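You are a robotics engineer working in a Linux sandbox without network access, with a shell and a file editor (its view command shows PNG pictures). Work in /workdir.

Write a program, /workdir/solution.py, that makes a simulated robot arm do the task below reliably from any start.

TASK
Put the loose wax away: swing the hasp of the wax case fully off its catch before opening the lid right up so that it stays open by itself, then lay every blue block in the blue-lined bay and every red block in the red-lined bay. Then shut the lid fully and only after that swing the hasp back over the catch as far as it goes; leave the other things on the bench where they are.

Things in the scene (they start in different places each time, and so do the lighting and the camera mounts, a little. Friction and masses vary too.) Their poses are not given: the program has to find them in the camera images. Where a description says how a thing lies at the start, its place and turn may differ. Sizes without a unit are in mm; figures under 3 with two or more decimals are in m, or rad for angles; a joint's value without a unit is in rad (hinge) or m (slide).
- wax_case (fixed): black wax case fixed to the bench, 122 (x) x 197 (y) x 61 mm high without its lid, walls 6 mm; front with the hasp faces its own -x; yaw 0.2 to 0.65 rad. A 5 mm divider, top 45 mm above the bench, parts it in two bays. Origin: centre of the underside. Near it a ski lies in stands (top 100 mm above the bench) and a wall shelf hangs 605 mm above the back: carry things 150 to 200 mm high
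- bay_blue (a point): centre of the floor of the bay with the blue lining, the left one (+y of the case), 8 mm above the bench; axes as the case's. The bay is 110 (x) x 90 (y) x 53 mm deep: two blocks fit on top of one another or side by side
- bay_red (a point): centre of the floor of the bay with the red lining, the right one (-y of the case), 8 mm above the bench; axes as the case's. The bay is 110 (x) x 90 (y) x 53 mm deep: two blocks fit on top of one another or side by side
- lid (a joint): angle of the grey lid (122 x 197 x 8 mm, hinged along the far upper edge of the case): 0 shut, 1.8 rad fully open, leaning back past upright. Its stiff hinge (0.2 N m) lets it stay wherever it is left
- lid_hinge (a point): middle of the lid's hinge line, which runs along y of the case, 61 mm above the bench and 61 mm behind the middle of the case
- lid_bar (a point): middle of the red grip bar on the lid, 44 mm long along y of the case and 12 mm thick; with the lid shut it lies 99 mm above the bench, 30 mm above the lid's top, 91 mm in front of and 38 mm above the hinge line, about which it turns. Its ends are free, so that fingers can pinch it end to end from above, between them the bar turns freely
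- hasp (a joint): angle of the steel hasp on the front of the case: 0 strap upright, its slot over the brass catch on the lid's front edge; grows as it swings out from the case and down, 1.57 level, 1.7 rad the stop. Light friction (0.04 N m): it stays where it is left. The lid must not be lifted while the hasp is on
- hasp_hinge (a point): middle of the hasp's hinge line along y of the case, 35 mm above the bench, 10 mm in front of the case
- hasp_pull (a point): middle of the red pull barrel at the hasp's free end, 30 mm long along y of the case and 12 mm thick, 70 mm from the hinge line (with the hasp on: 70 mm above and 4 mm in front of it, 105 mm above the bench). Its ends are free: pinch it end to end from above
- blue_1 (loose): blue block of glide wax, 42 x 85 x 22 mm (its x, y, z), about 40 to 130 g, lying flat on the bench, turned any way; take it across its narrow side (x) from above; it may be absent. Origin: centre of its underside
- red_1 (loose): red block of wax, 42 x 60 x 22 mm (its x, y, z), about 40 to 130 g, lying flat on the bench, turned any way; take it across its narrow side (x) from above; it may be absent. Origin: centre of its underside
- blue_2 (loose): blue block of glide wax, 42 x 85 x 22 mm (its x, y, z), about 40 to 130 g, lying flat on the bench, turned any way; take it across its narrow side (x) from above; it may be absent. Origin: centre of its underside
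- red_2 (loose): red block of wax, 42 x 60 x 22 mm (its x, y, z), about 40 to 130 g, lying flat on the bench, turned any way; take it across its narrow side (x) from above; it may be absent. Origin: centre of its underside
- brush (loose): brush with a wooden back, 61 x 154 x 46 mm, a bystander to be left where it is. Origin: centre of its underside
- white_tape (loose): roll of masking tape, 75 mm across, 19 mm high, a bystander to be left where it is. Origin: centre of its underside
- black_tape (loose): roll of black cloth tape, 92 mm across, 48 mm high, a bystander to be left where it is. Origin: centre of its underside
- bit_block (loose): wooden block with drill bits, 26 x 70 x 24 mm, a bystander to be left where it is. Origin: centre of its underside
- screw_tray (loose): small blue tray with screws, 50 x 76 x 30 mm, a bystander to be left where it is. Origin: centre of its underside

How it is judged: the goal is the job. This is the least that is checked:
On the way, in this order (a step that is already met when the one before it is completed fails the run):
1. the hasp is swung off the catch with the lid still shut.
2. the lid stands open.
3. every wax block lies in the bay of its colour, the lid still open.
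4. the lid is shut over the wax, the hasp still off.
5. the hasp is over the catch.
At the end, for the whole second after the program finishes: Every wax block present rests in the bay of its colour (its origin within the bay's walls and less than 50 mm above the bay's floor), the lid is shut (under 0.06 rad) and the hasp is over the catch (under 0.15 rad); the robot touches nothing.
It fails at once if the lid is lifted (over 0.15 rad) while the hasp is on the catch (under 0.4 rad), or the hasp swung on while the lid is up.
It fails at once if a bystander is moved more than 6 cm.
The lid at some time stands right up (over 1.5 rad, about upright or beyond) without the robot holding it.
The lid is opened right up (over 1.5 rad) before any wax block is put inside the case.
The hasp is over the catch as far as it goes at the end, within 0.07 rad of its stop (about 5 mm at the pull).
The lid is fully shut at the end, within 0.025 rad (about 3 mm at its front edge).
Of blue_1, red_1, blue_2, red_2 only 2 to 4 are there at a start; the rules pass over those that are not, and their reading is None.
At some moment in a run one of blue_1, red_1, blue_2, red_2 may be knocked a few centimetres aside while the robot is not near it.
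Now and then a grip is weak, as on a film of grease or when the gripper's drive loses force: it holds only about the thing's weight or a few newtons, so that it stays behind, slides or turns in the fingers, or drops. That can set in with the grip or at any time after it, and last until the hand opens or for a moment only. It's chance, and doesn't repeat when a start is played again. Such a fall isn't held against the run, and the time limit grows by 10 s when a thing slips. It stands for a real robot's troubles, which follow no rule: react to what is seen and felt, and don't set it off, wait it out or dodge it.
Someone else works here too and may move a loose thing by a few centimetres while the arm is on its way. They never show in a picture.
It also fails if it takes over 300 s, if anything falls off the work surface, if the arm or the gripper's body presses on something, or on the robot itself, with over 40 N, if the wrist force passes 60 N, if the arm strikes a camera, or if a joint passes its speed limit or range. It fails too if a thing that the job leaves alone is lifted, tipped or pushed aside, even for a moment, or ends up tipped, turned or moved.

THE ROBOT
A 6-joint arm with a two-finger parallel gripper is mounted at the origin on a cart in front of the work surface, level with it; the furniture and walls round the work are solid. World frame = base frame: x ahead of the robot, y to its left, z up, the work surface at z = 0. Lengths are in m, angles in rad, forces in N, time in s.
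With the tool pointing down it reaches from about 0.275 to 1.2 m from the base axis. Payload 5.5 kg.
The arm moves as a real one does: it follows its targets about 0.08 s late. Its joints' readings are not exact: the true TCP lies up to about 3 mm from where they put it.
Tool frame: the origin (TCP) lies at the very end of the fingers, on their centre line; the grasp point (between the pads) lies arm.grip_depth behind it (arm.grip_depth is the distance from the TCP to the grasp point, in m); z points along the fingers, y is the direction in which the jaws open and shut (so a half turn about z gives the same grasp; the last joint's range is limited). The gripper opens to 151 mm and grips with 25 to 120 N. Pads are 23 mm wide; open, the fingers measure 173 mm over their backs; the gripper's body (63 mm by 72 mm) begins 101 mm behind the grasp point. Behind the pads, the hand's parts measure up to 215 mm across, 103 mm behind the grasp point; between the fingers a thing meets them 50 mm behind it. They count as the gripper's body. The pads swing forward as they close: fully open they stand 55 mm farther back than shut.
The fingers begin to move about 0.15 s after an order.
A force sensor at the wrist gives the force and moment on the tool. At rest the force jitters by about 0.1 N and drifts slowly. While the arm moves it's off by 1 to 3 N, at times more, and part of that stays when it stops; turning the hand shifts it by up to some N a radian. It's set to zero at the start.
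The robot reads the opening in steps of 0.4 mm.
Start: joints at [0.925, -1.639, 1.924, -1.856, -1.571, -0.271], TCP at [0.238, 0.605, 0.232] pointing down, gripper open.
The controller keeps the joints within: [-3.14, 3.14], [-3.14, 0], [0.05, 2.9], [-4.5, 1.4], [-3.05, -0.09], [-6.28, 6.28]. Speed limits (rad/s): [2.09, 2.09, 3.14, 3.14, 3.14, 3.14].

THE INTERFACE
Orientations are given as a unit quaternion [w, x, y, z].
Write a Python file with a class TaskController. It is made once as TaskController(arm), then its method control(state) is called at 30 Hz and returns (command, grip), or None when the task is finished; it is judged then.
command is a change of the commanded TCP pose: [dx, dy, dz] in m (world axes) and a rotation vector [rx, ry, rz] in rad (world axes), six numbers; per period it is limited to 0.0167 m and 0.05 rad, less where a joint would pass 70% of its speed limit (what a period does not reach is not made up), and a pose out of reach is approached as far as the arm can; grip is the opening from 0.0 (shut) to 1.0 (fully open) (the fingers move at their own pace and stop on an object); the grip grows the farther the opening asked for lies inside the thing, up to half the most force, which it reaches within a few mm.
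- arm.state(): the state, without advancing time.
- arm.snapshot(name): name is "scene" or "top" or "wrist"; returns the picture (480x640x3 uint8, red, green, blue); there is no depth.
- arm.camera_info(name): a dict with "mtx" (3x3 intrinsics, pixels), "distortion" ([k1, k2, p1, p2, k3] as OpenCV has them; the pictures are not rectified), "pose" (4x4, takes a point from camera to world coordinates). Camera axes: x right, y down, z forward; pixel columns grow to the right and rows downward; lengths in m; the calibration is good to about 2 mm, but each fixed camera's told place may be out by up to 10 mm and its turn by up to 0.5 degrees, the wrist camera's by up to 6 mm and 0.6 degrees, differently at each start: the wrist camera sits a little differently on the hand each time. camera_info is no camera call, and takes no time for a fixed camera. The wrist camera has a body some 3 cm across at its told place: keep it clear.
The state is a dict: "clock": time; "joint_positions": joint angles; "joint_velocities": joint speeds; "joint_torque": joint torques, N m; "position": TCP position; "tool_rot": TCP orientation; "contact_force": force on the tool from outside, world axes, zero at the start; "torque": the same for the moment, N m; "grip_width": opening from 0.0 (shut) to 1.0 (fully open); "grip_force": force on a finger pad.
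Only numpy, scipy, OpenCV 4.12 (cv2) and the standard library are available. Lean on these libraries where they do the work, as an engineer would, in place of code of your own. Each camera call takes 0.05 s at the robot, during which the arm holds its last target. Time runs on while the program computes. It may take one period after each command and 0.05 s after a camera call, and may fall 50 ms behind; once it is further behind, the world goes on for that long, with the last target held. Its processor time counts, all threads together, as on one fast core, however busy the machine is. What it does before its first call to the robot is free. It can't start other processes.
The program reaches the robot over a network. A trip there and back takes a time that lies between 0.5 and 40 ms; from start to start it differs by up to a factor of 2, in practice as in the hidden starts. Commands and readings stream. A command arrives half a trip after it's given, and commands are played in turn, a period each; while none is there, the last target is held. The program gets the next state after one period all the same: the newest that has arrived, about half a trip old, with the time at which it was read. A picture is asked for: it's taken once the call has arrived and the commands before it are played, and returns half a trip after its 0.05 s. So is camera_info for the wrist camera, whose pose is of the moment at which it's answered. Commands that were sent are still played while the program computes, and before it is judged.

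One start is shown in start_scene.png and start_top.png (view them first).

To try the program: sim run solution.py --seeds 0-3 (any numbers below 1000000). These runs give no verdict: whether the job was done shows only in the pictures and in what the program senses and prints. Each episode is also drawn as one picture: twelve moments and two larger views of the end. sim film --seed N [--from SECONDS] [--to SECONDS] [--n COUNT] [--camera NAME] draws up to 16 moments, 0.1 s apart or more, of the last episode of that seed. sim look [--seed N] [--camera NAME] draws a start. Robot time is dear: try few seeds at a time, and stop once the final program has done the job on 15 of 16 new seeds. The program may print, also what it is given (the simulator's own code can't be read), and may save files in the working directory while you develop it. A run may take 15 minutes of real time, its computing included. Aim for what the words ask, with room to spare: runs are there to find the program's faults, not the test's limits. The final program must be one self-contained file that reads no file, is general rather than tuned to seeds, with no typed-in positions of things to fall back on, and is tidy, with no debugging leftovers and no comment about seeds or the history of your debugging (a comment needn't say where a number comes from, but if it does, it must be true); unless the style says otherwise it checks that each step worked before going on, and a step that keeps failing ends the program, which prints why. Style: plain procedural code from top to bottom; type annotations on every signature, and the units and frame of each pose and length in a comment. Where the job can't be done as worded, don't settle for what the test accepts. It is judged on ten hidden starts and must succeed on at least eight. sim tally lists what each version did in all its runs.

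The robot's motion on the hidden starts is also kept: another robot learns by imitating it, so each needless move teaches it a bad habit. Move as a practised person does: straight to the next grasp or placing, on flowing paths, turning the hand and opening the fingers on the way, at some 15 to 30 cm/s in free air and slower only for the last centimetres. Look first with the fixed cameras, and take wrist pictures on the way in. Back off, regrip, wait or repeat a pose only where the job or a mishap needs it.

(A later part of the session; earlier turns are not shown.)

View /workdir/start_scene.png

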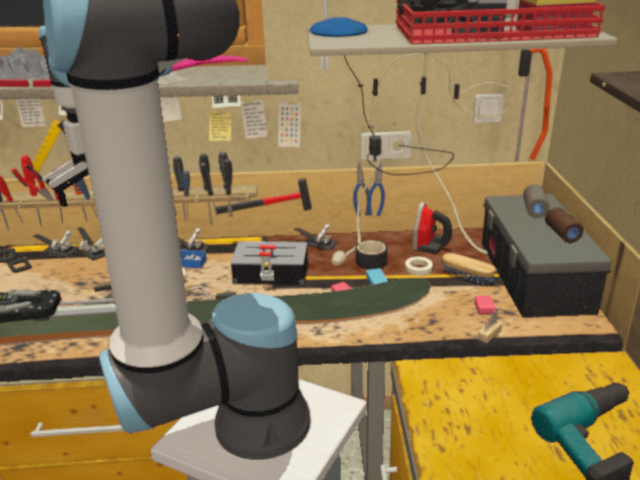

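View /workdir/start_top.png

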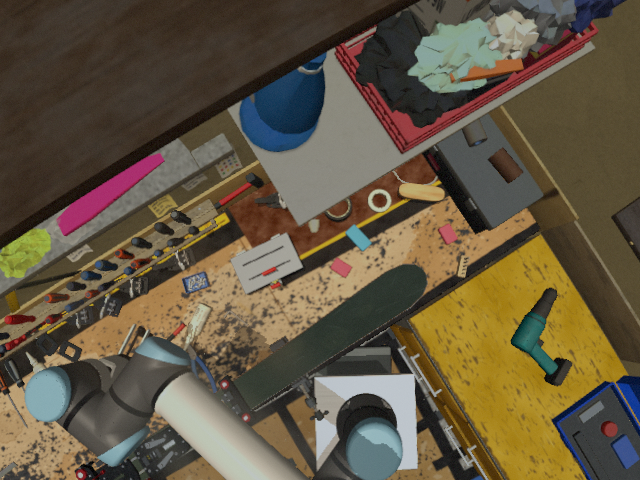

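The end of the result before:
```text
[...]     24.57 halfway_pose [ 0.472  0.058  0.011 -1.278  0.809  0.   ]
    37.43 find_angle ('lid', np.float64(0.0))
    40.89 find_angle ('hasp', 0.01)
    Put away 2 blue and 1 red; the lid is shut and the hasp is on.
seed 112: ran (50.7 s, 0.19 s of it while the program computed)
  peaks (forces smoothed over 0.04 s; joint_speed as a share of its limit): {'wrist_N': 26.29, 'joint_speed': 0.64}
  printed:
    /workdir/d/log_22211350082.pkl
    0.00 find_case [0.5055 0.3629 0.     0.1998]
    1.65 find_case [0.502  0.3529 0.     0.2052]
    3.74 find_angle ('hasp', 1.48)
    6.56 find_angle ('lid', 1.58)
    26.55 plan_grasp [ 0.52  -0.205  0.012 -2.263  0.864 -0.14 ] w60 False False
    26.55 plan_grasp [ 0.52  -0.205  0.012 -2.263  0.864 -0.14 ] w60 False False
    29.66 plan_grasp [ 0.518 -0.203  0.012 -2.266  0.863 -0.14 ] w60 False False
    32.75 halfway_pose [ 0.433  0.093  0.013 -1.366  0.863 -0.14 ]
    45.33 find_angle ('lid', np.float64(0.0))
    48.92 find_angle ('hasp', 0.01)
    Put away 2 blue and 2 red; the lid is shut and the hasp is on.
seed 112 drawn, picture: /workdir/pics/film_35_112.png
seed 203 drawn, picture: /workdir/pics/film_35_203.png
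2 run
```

```bash
cd /workdir && sim run solution.py --seeds 204-207 | tee -a runs.txt; sim tally | tail -2
```

```text
seed 204: ran (37.63 s, 0.11 s of it while the program computed)
  peaks (forces smoothed over 0.04 s; joint_speed as a share of its limit): {'wrist_N': 28.76, 'joint_speed': 0.37}; upsets: ['blue_1 knocked at 25.5 s']
  printed:
    Put away 2 blue and 1 red; the lid is shut and the hasp is on.
seed 205: ran (47.35 s, 0.12 s of it while the program computed)
  peaks (forces smoothed over 0.04 s; joint_speed as a share of its limit): {'wrist_N': 27.63, 'joint_speed': 0.61}; upsets: ['red_1 was moved 21 mm at 8.1 s', 'red_1 knocked at 14.4 s']
  printed:
    Put away 1 blue and 2 red; the lid is shut and the hasp is on.
seed 206: ran (31.87 s, 0.12 s of it while the program computed)
  peaks (forces smoothed over 0.04 s; joint_speed as a share of its limit): {'wrist_N': 26.0, 'joint_speed': 0.36}; upsets: ['blue_2 was moved 22 mm at 8.6 s']
  printed:
    Put away 1 blue and 1 red; the lid is shut and the hasp is on.
seed 207: ran (36.73 s, 0.11 s of it while the program computed)
  peaks (forces smoothed over 0.04 s; joint_speed as a share of its limit): {'wrist_N': 26.48, 'joint_speed': 0.53}; upsets: ['blue_1 was moved 16 mm at 8.5 s']
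  printed:
    Put away 1 blue and 2 red; the lid is shut and the hasp is on.
seed 204 drawn, picture: /workdir/pics/film_39_204.png
seed 205 drawn, picture: /workdir/pics/film_39_205.png
seed 206 drawn, picture: /workdir/pics/film_39_206.png
seed 207 drawn, picture: /workdir/pics/film_39_207.png
4 run
version 20, dev.py: 2 runs, on seeds 112,203; peak wrist force 28 N, highest fall 3 mm, largest shift of a thing to be left alone 0 mm
version 21, solution.py as it stands: 4 runs, on seeds 204-207; peak wrist force 29 N, highest fall 3 mm, largest shift of a thing to be left alone 0 mm
```

```bash
cd /workdir && cat > ends.py <<'E'
import sys,re,subprocess,glob,os,cv2,numpy as np
T=open('runs.txt').read();rows=[]
for s in sys.argv[1:]:
    t=float(re.findall(r'seed %s: .*?\(([\d.]+) s'%s,T)[-1])
    f=cv2.imread(max(glob.glob(f'pics/film_*_{s}.png'),key=os.path.getmtime))
    o=subprocess.run(f'sim film --seed {s} --from {t-7.1:.2f} --to {t-7.0:.2f} --n 1 --camera wrist',shell=True,capture_output=True,text=True).stdout
    p=cv2.imread(re.search(r'/\S+png',o)[0])
    rows.append(cv2.putText(np.hstack([cv2.resize(p,(600,450)),f[675:1125]]),s,(5,50),0,1,(0,255,0),2))
cv2.imwrite('d/e.png',np.vstack(rows))
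E
python3 ends.py 204 205 206 207
```

View /workdir/d/e.png

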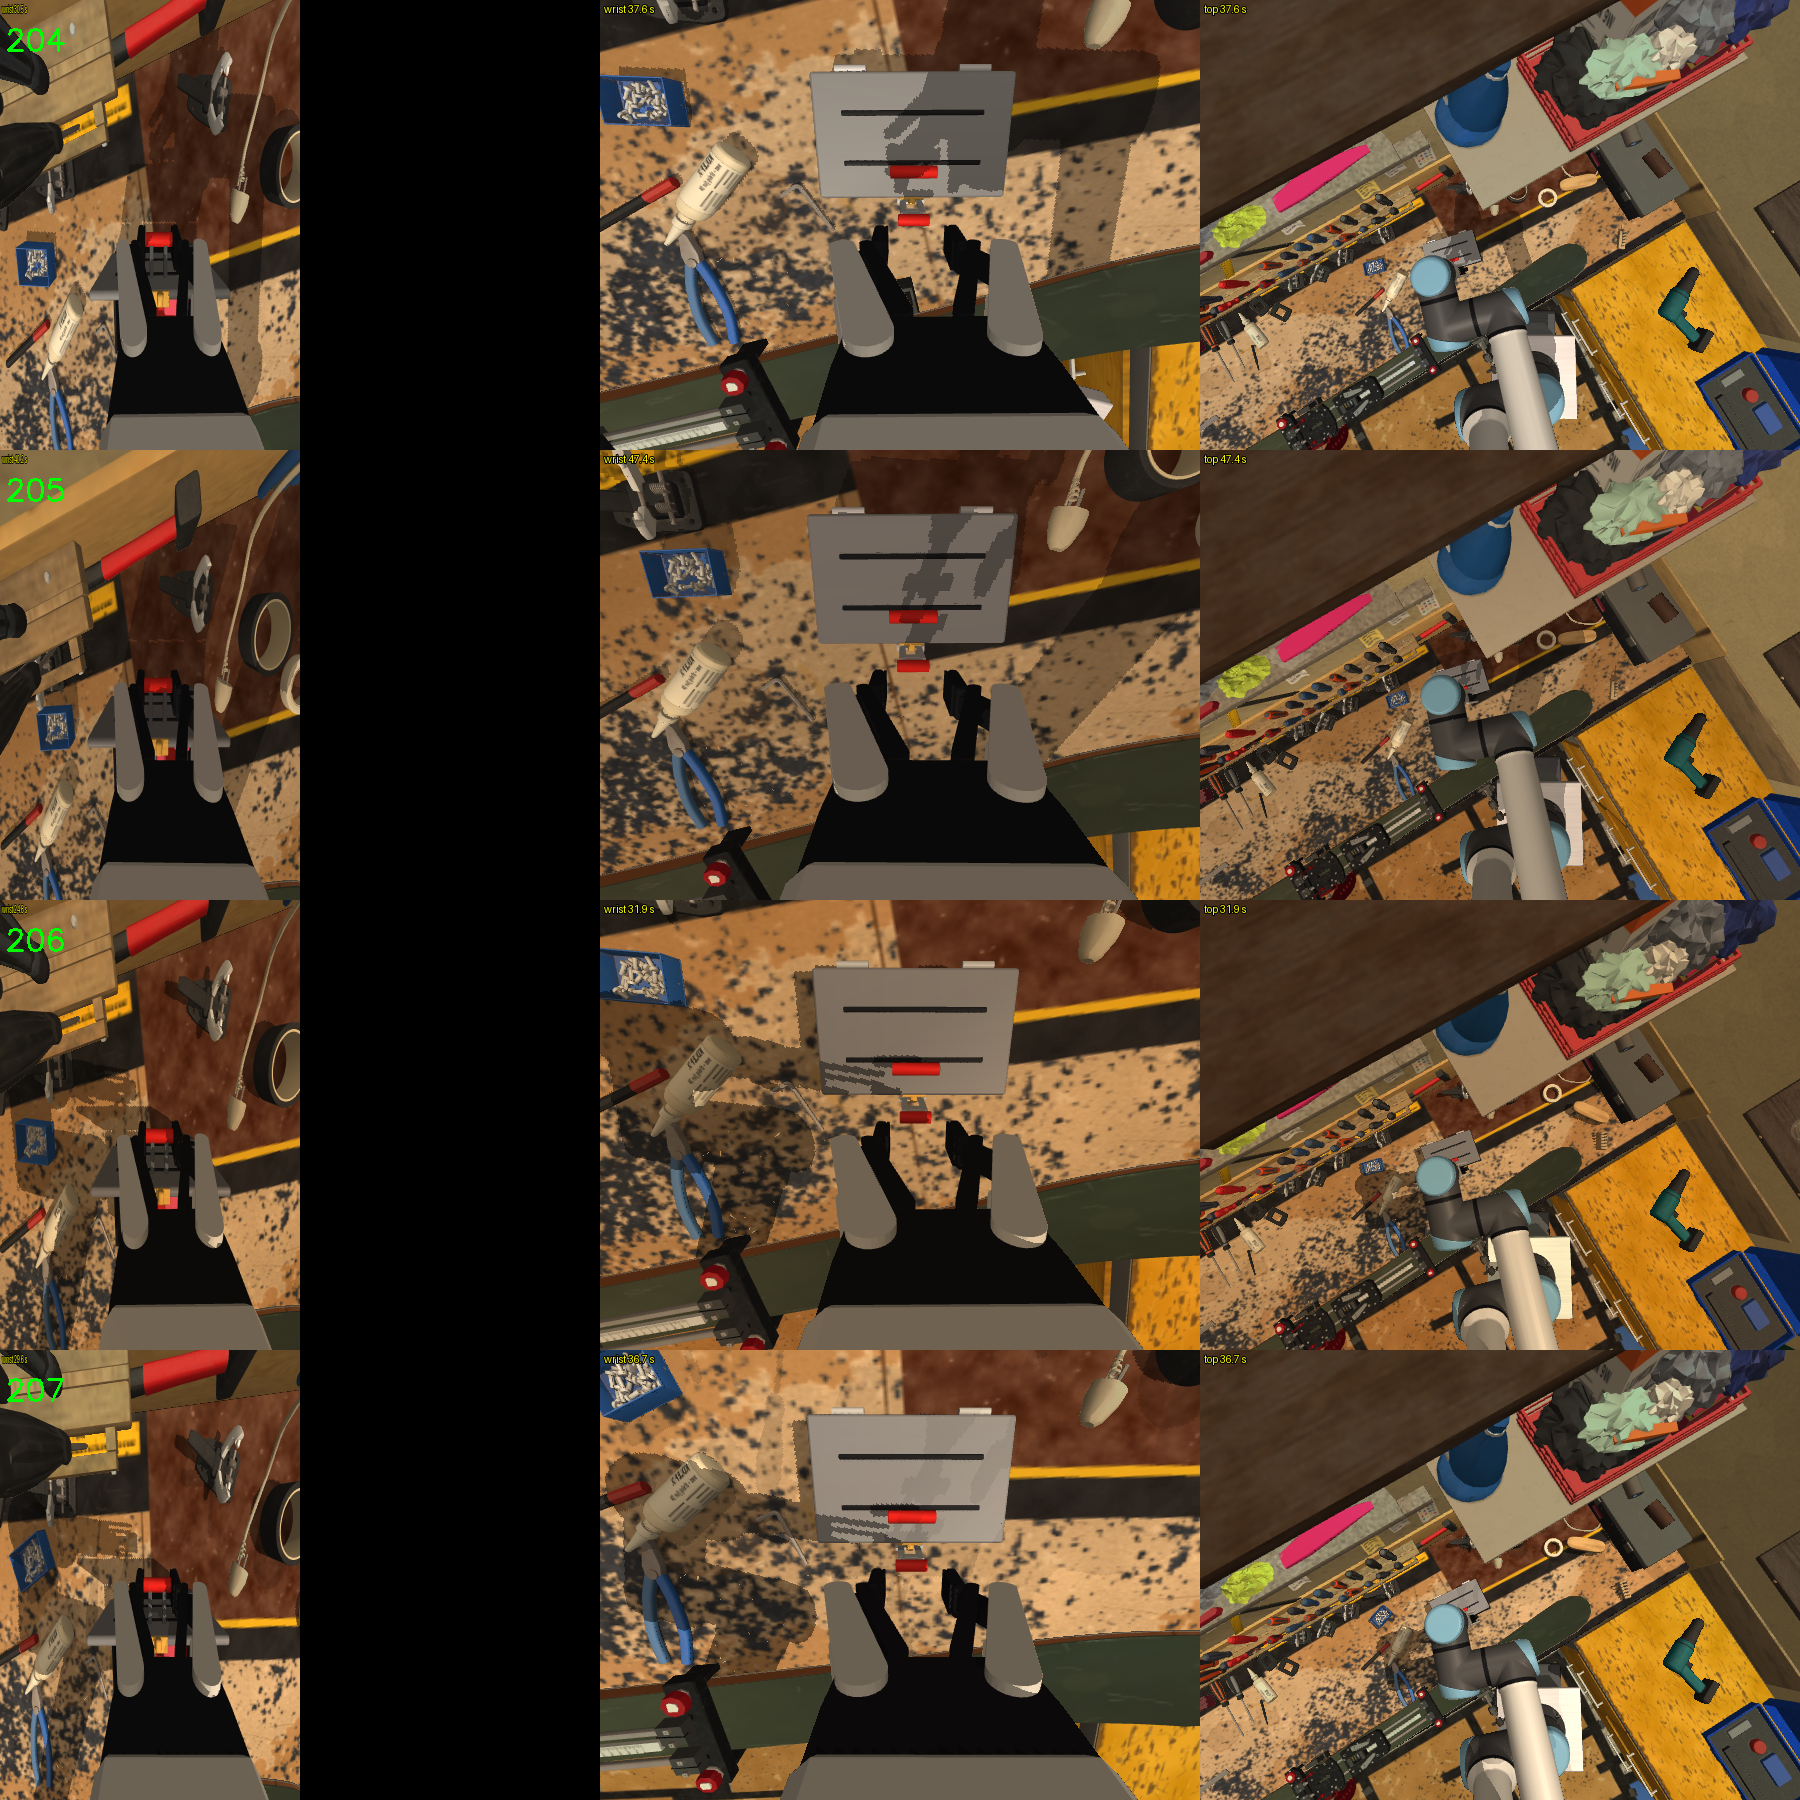

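```bash
cd /workdir && sim run solution.py --seeds 208-211 | tee -a runs.txt; sim tally | tail -1
cat > ends.py <<'E'
import sys,re,subprocess,glob,os,cv2,numpy as np
T=open('runs.txt').read();rows=[]
for s in sys.argv[1:]:
    t=float(re.findall(r'seed %s: .*?\(([\d.]+) s'%s,T)[-1])
    f=cv2.imread(max(glob.glob(f'pics/film_*_{s}.png'),key=os.path.getmtime))
    o=subprocess.run(f'sim film --seed {s} --from {t-8.4:.2f} --to {t-8.2:.2f} --n 2 --camera wrist',shell=True,capture_output=True,text=True).stdout
    p=cv2.resize(cv2.imread(re.search(r'/\S+png',o)[0]),(1200,450));e=f[675:1125]
    rows.append(cv2.putText(np.hstack([p[100:340,130:500],p[100:340,730:1100],e[40:280,150:480],e[120:360,720:1120]]),s,(5,30),0,1,(0,255,0),2))
cv2.imwrite('d/e.png',np.vstack(rows))
E
python3 ends.py 204 205 206 207 208 209 210 211
```

View /workdir/d/e.png

```text
seed 208: ran (51.95 s, 0.12 s of it while the program computed)
  peaks (forces smoothed over 0.04 s; joint_speed as a share of its limit): {'wrist_N': 27.04, 'joint_speed': 0.55}; upsets: ['blue_1 knocked at 43.9 s']
  printed:
    A blue block was lost on the way.
    Put away 1 blue and 2 red; the lid is shut and the hasp is on.
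seed 209: ran (48.81 s, 0.14 s of it while the program computed)
  peaks (forces smoothed over 0.04 s; joint_speed as a share of its limit): {'wrist_N': 27.63, 'joint_speed': 0.63}
  printed:
    Put away 2 blue and 2 red; the lid is shut and the hasp is on.
seed 210: ran (54.82 s, 0.46 s of it while the program computed)
  peaks (forces smoothed over 0.04 s; joint_speed as a share of its limit): {'wrist_N': 30.7, 'joint_speed': 0.56}; upsets: ['blue_1 was moved 23 mm at 14.7 s', 'red_1 knocked at 46.9 s']
  printed:
    A red block was lost on the way.
    Put away 2 blue and 2 red; the lid is shut and the hasp is on.
seed 211: ran (38.88 s, 0.12 s of it while the program computed)
  peaks (forces smoothed over 0.04 s; joint_speed as a share of its limit): {'wrist_N': 28.49, 'joint_speed': 0.45}; upsets: ['blue_1 was moved 22 mm at 8.7 s', 'blue_2 knocked at 30.7 s']
  printed:
    Put away 2 blue and 1 red; the lid is shut and the hasp is on.
seed 208 drawn, picture: /workdir/pics/film_43_208.png
seed 209 drawn, picture: /workdir/pics/film_43_209.png
seed 210 drawn, picture: /workdir/pics/film_43_210.png
seed 211 drawn, picture: /workdir/pics/film_43_211.png
4 run
version 21, solution.py as it stands: 8 runs, on seeds 204-211; peak wrist force 31 N, highest fall 3 mm, largest shift of a thing to be left alone 0 mm
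```

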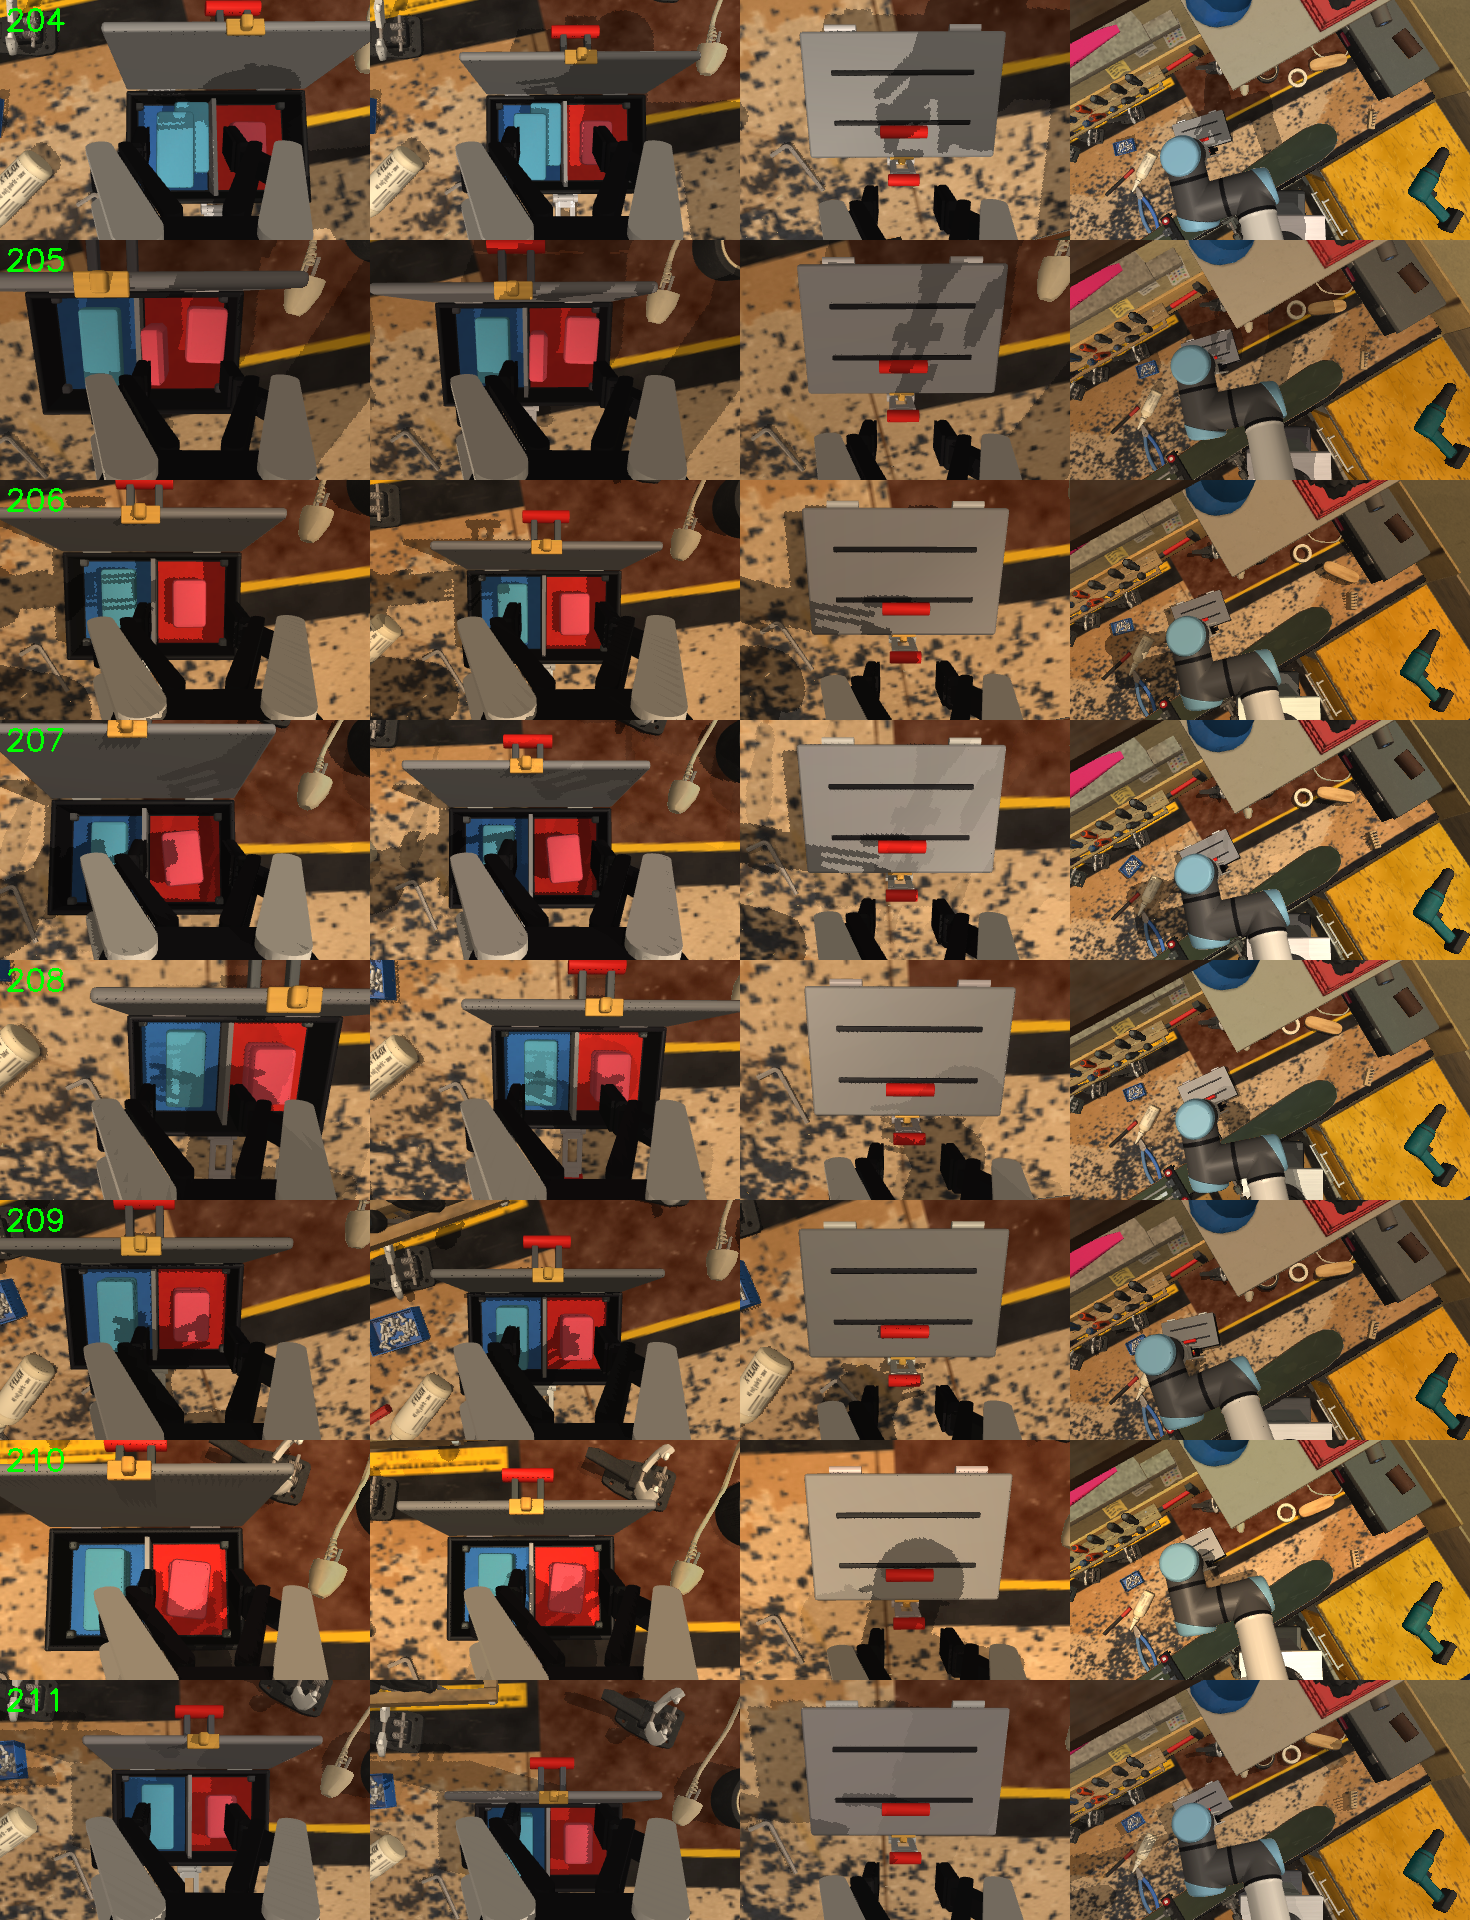

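```bash
cd /workdir && sim run solution.py --seeds 212-215 | tee -a runs.txt; sim tally | tail -1
```

```text
seed 212: ran (28.19 s, 0.12 s of it while the program computed)
  peaks (forces smoothed over 0.04 s; joint_speed as a share of its limit): {'wrist_N': 24.0, 'joint_speed': 0.34}
  printed:
    Put away 1 blue and 1 red; the lid is shut and the hasp is on.
seed 213: ran (47.04 s, 0.19 s of it while the program computed)
  peaks (forces smoothed over 0.04 s; joint_speed as a share of its limit): {'wrist_N': 28.79, 'joint_speed': 0.6}
  printed:
    Put away 2 blue and 2 red; the lid is shut and the hasp is on.
seed 214: ran (43.09 s, 0.29 s of it while the program computed)
  peaks (forces smoothed over 0.04 s; joint_speed as a share of its limit): {'wrist_N': 25.93, 'joint_speed': 0.49}; upsets: ['blue_1 was moved 24 mm at 14.9 s', 'red_2 knocked at 23.3 s']
  printed:
    A blue block was lost on the way.
    Put away 1 blue and 2 red; the lid is shut and the hasp is on.
seed 215: ran (45.95 s, 0.21 s of it while the program computed)
  peaks (forces smoothed over 0.04 s; joint_speed as a share of its limit): {'wrist_N': 25.76, 'joint_speed': 0.53}; upsets: ['blue_1 was moved 25 mm at 8.9 s']
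  printed:
    A red block was lost on the way.
    Put away 2 blue and 1 red; the lid is shut and the hasp is on.
seed 212 drawn, picture: /workdir/pics/film_47_212.png
seed 213 drawn, picture: /workdir/pics/film_47_213.png
seed 214 drawn, picture: /workdir/pics/film_47_214.png
seed 215 drawn, picture: /workdir/pics/film_47_215.png
4 run
version 21, solution.py as it stands: 12 runs, on seeds 204-215; peak wrist force 31 N, highest fall 48 mm, largest shift of a thing to be left alone 0 mm
```

```bash
cd /workdir && sim run solution.py --seeds 216-219 | tee -a runs.txt; sim tally | tail -1; python3 ends.py 212 213 214 215 216 217 218 219
```

View /workdir/d/e.png

```text
seed 216: ran (47.73 s, 0.21 s of it while the program computed)
  peaks (forces smoothed over 0.04 s; joint_speed as a share of its limit): {'wrist_N': 27.2, 'joint_speed': 0.52}; upsets: ['blue_1 was moved 17 mm at 8.5 s', 'red_2 knocked at 20.3 s']
  printed:
    Put away 2 blue and 2 red; the lid is shut and the hasp is on.
seed 217: ran (48.59 s, 0.19 s of it while the program computed)
  peaks (forces smoothed over 0.04 s; joint_speed as a share of its limit): {'wrist_N': 24.8, 'joint_speed': 0.33}; upsets: ['blue_1 knocked at 21.2 s']
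  printed:
    Put away 2 blue and 2 red; the lid is shut and the hasp is on.
seed 218: ran (30.26 s, 0.12 s of it while the program computed)
  peaks (forces smoothed over 0.04 s; joint_speed as a share of its limit): {'wrist_N': 27.68, 'joint_speed': 0.37}; upsets: ['blue_1 was moved 30 mm at 2.2 s', 'blue_2 knocked at 15.1 s']
  printed:
    Put away 2 blue and 0 red; the lid is shut and the hasp is on.
seed 219: ran (47.23 s, 0.18 s of it while the program computed)
  peaks (forces smoothed over 0.04 s; joint_speed as a share of its limit): {'wrist_N': 24.58, 'joint_speed': 0.59}; upsets: ['blue_1 was moved 19 mm at 1.7 s', 'red_2 knocked at 16.7 s']
  printed:
    Put away 2 blue and 2 red; the lid is shut and the hasp is on.
seed 216 drawn, picture: /workdir/pics/film_51_216.png
seed 217 drawn, picture: /workdir/pics/film_51_217.png
seed 218 drawn, picture: /workdir/pics/film_51_218.png
seed 219 drawn, picture: /workdir/pics/film_51_219.png
4 run
version 21, solution.py as it stands: 16 runs, on seeds 204-219; peak wrist force 31 N, highest fall 48 mm, largest shift of a thing to be left alone 0 mm
```

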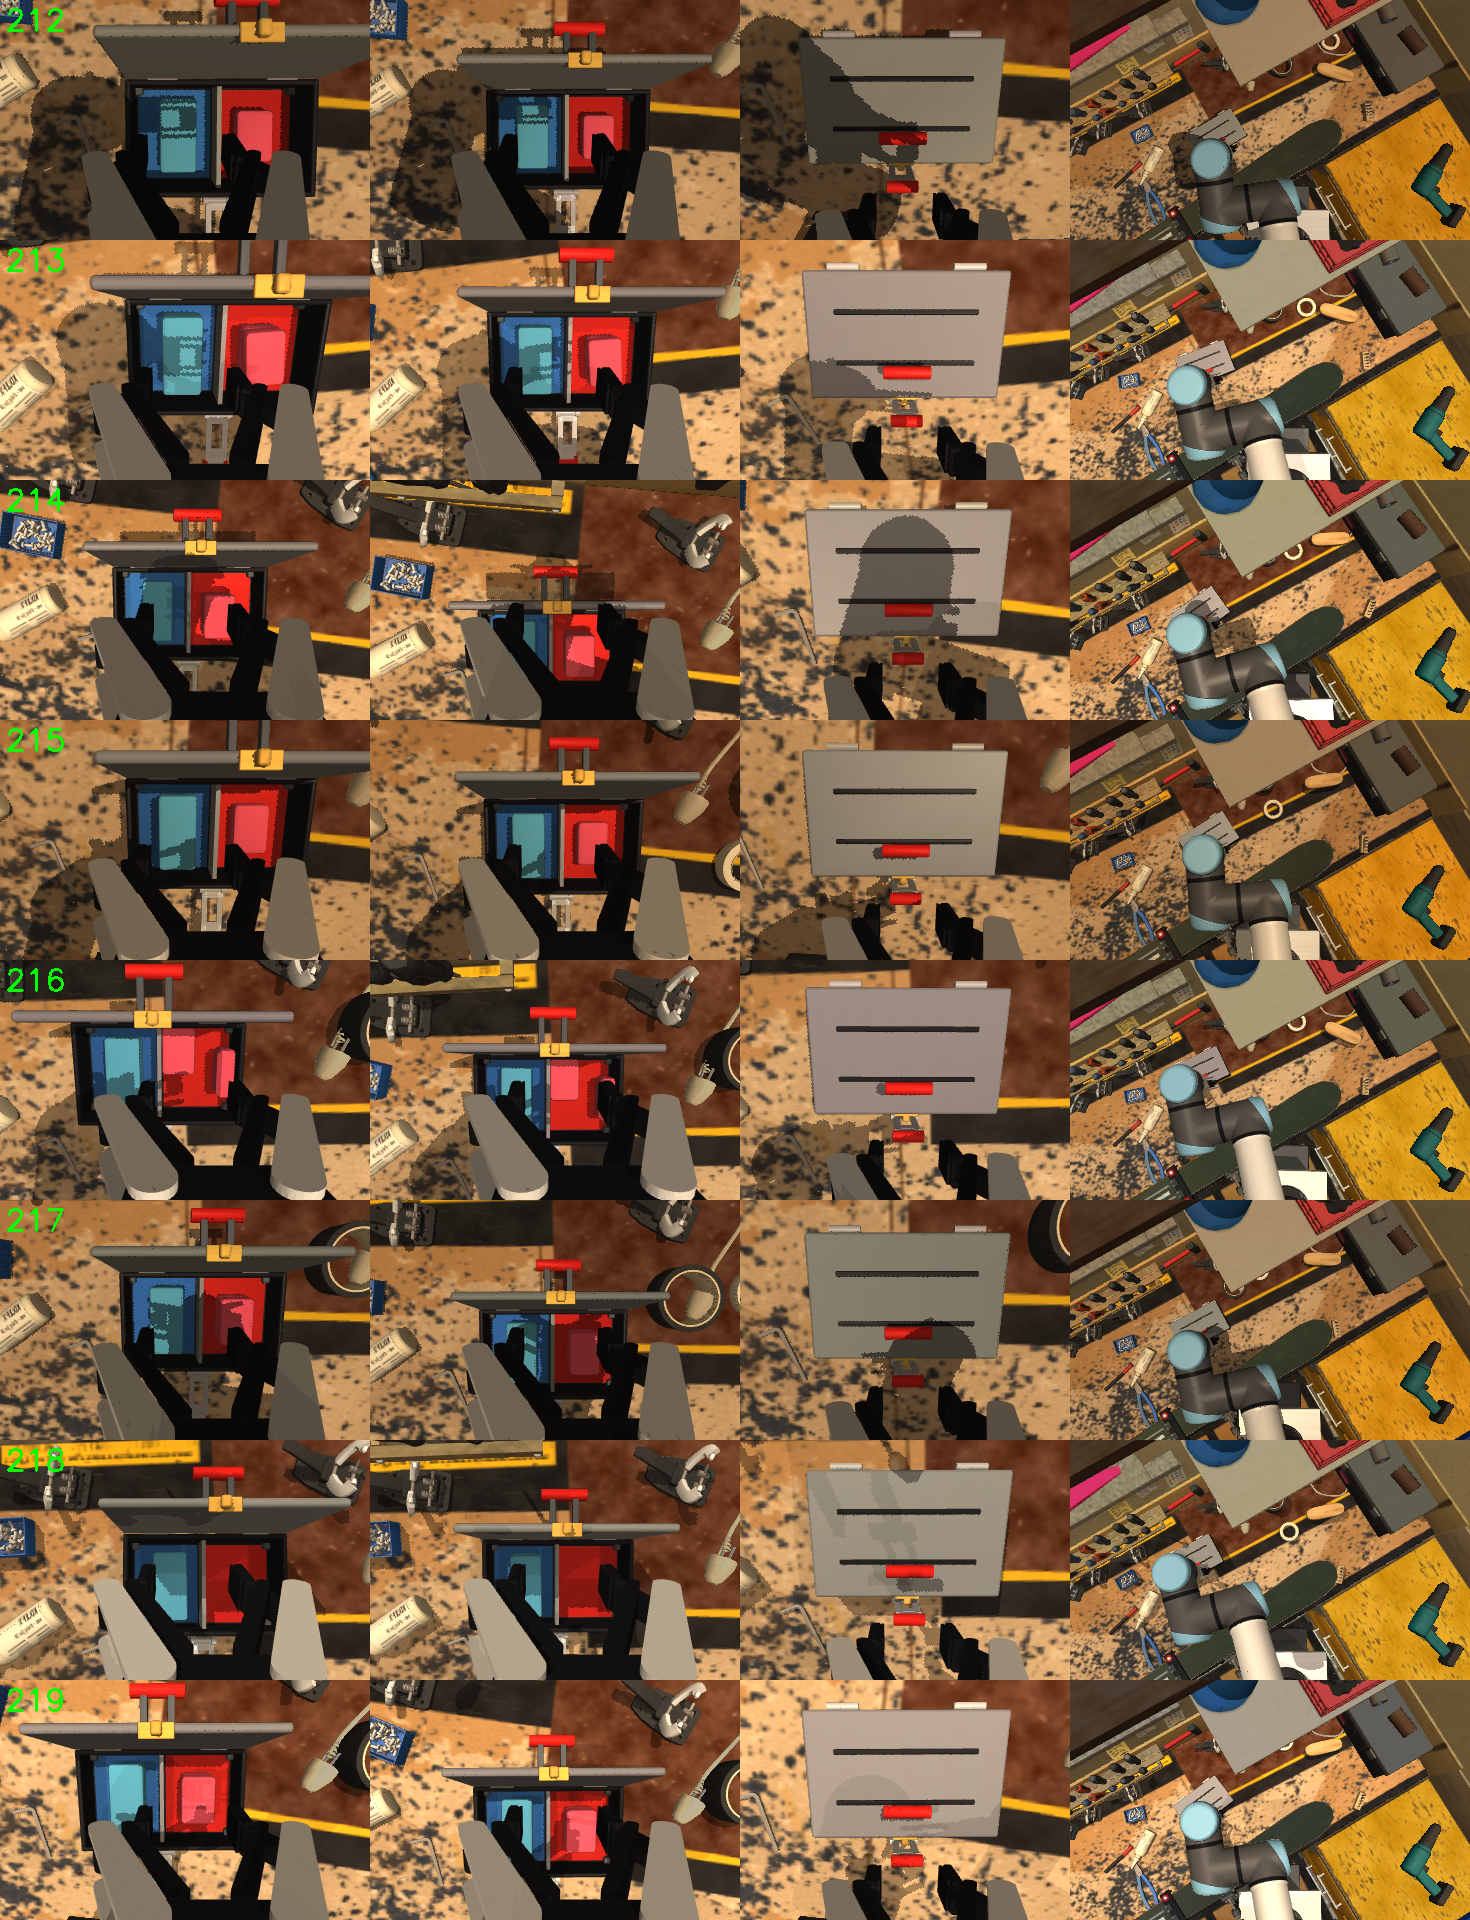

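```bash
cd /workdir && a=$(sim film --seed 214 --from 15.5 --to 21.5 --n 16 --camera wrist | grep -o '/.*png'); b=$(sim film --seed 215 --from 22 --to 34 --n 16 --camera wrist| grep -o '/.*png'); python3 -c "
import cv2,numpy as np;cv2.imwrite('d/e.png',np.vstack([cv2.imread('$a'),cv2.imread('$b')]))"; grep -n -i -E "seed|debug|open\(|pickle" solution.py; awk 'length>120' solution.py; sim tally | tail -1
```

View /workdir/d/e.png

```text
version 21, solution.py as it stands: 16 runs, on seeds 204-219; peak wrist force 31 N, highest fall 48 mm, largest shift of a thing to be left alone 0 mm
```

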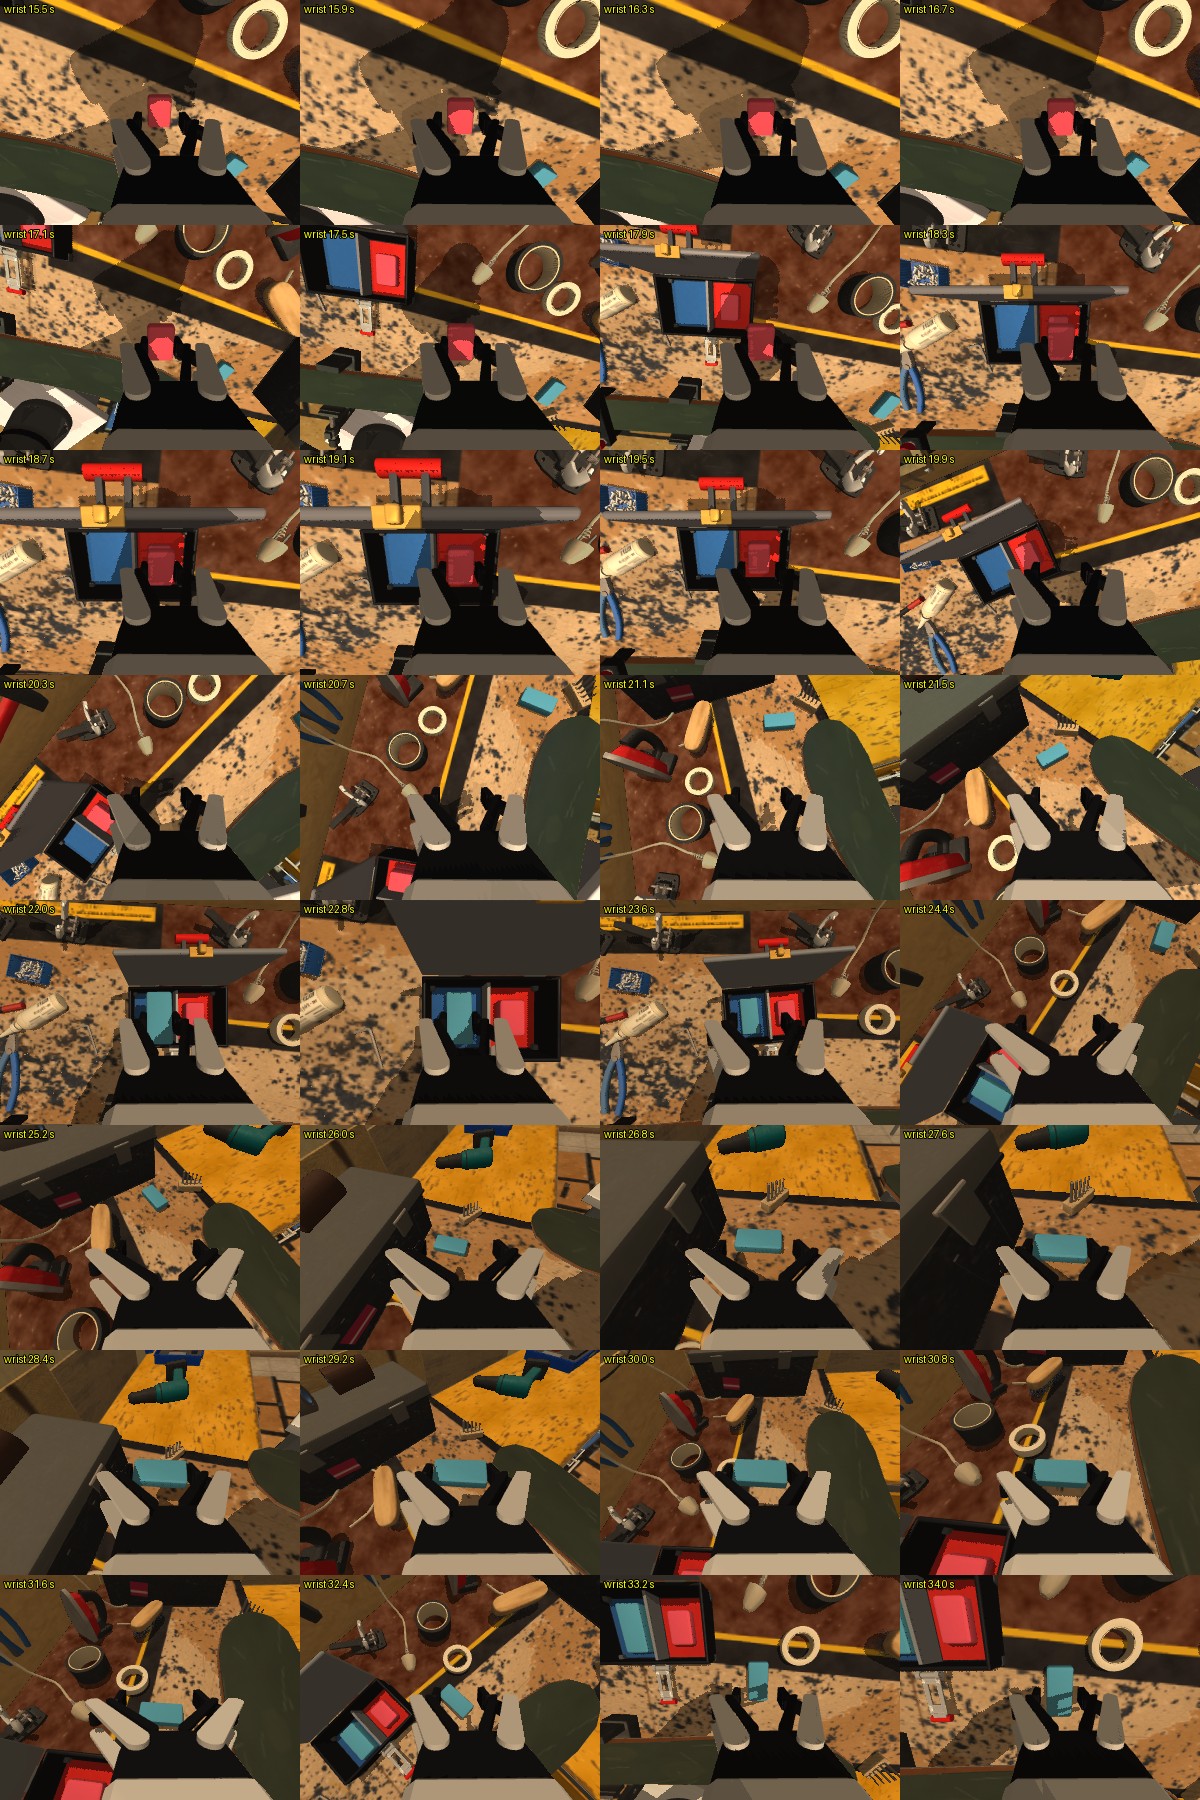

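```bash
cd /workdir && a=$(sim film --seed 214 --from 22.5 --to 27 --n 16 --camera wrist | grep -o '/.*png'); b=$(sim film --seed 215 --from 9.8 --to 14.3 --n 16 --camera wrist| grep -o '/.*png'); python3 -c "
import cv2,numpy as np;cv2.imwrite('d/e.png',np.vstack([cv2.imread('$a'),cv2.imread('$b')]))"
```

View /workdir/d/e.png

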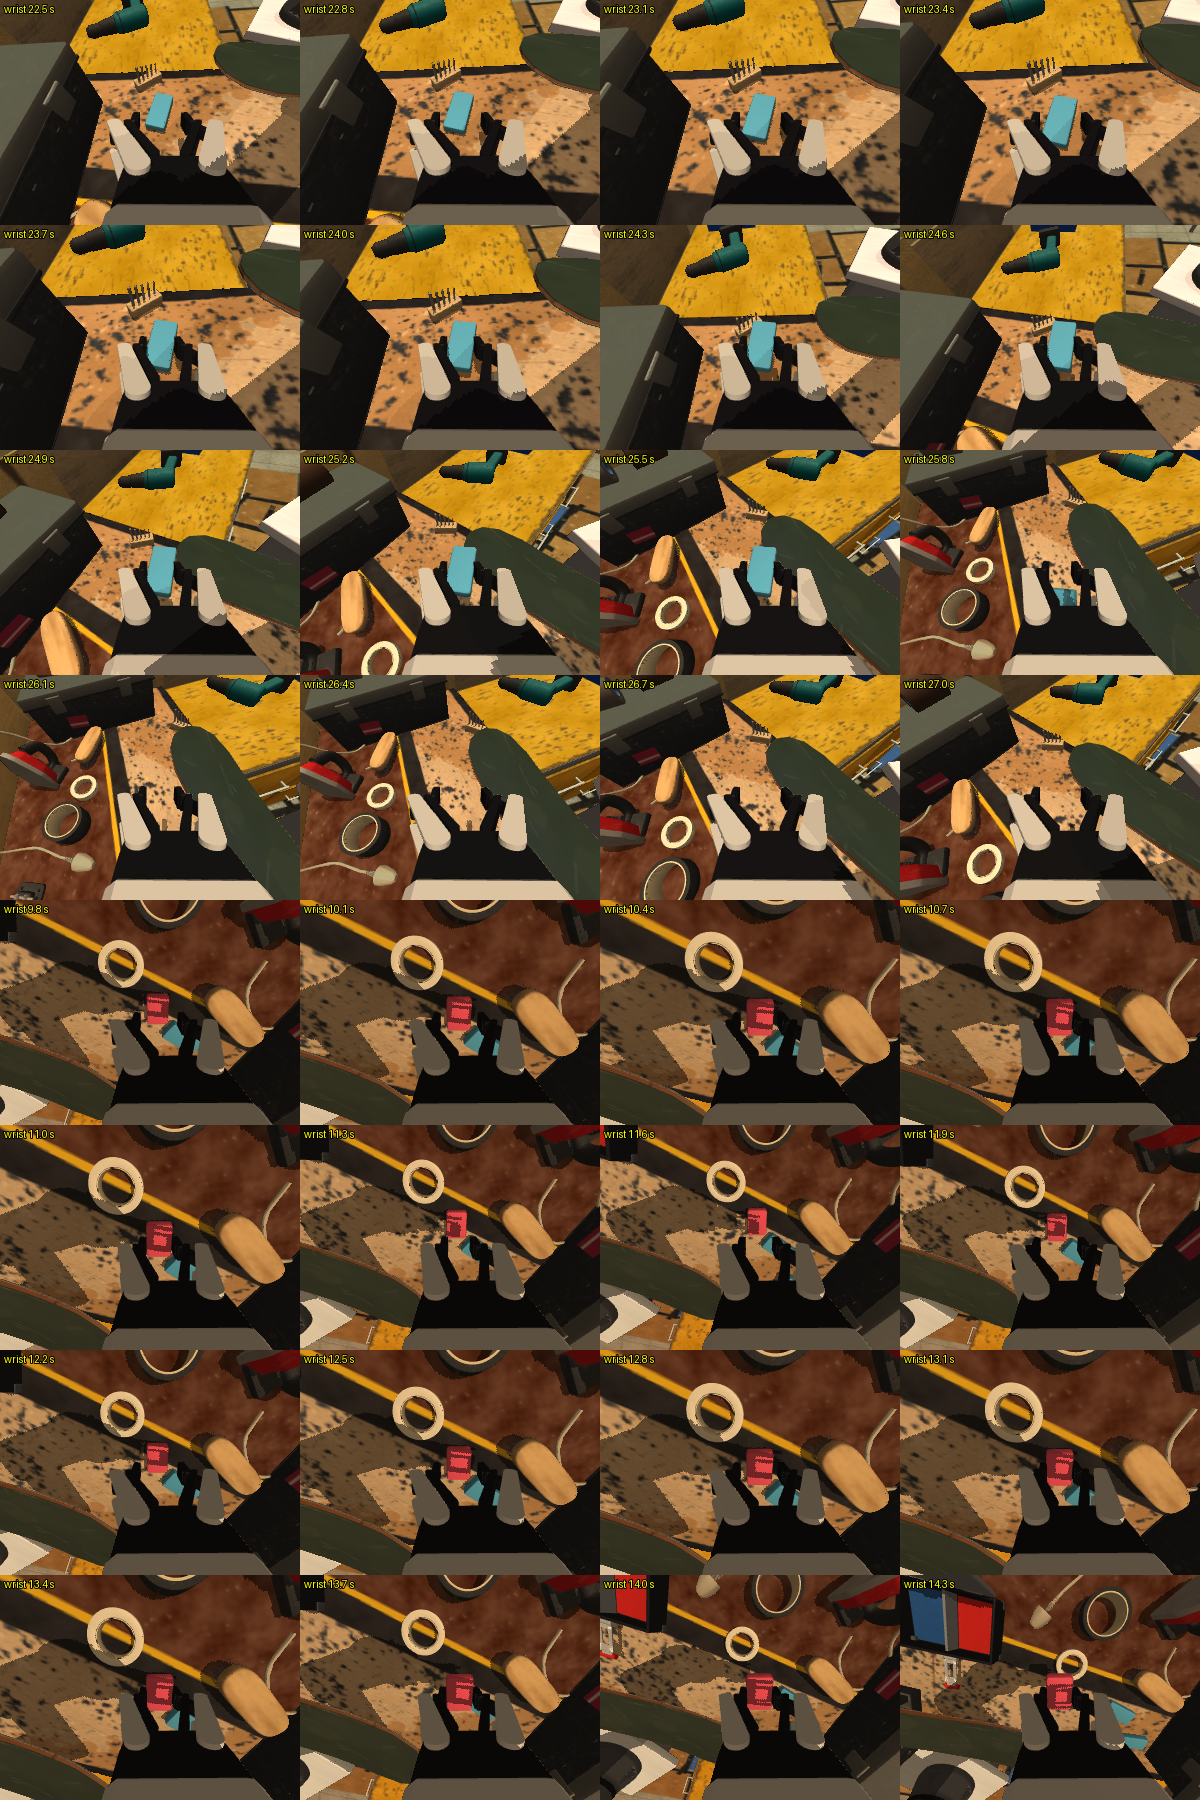

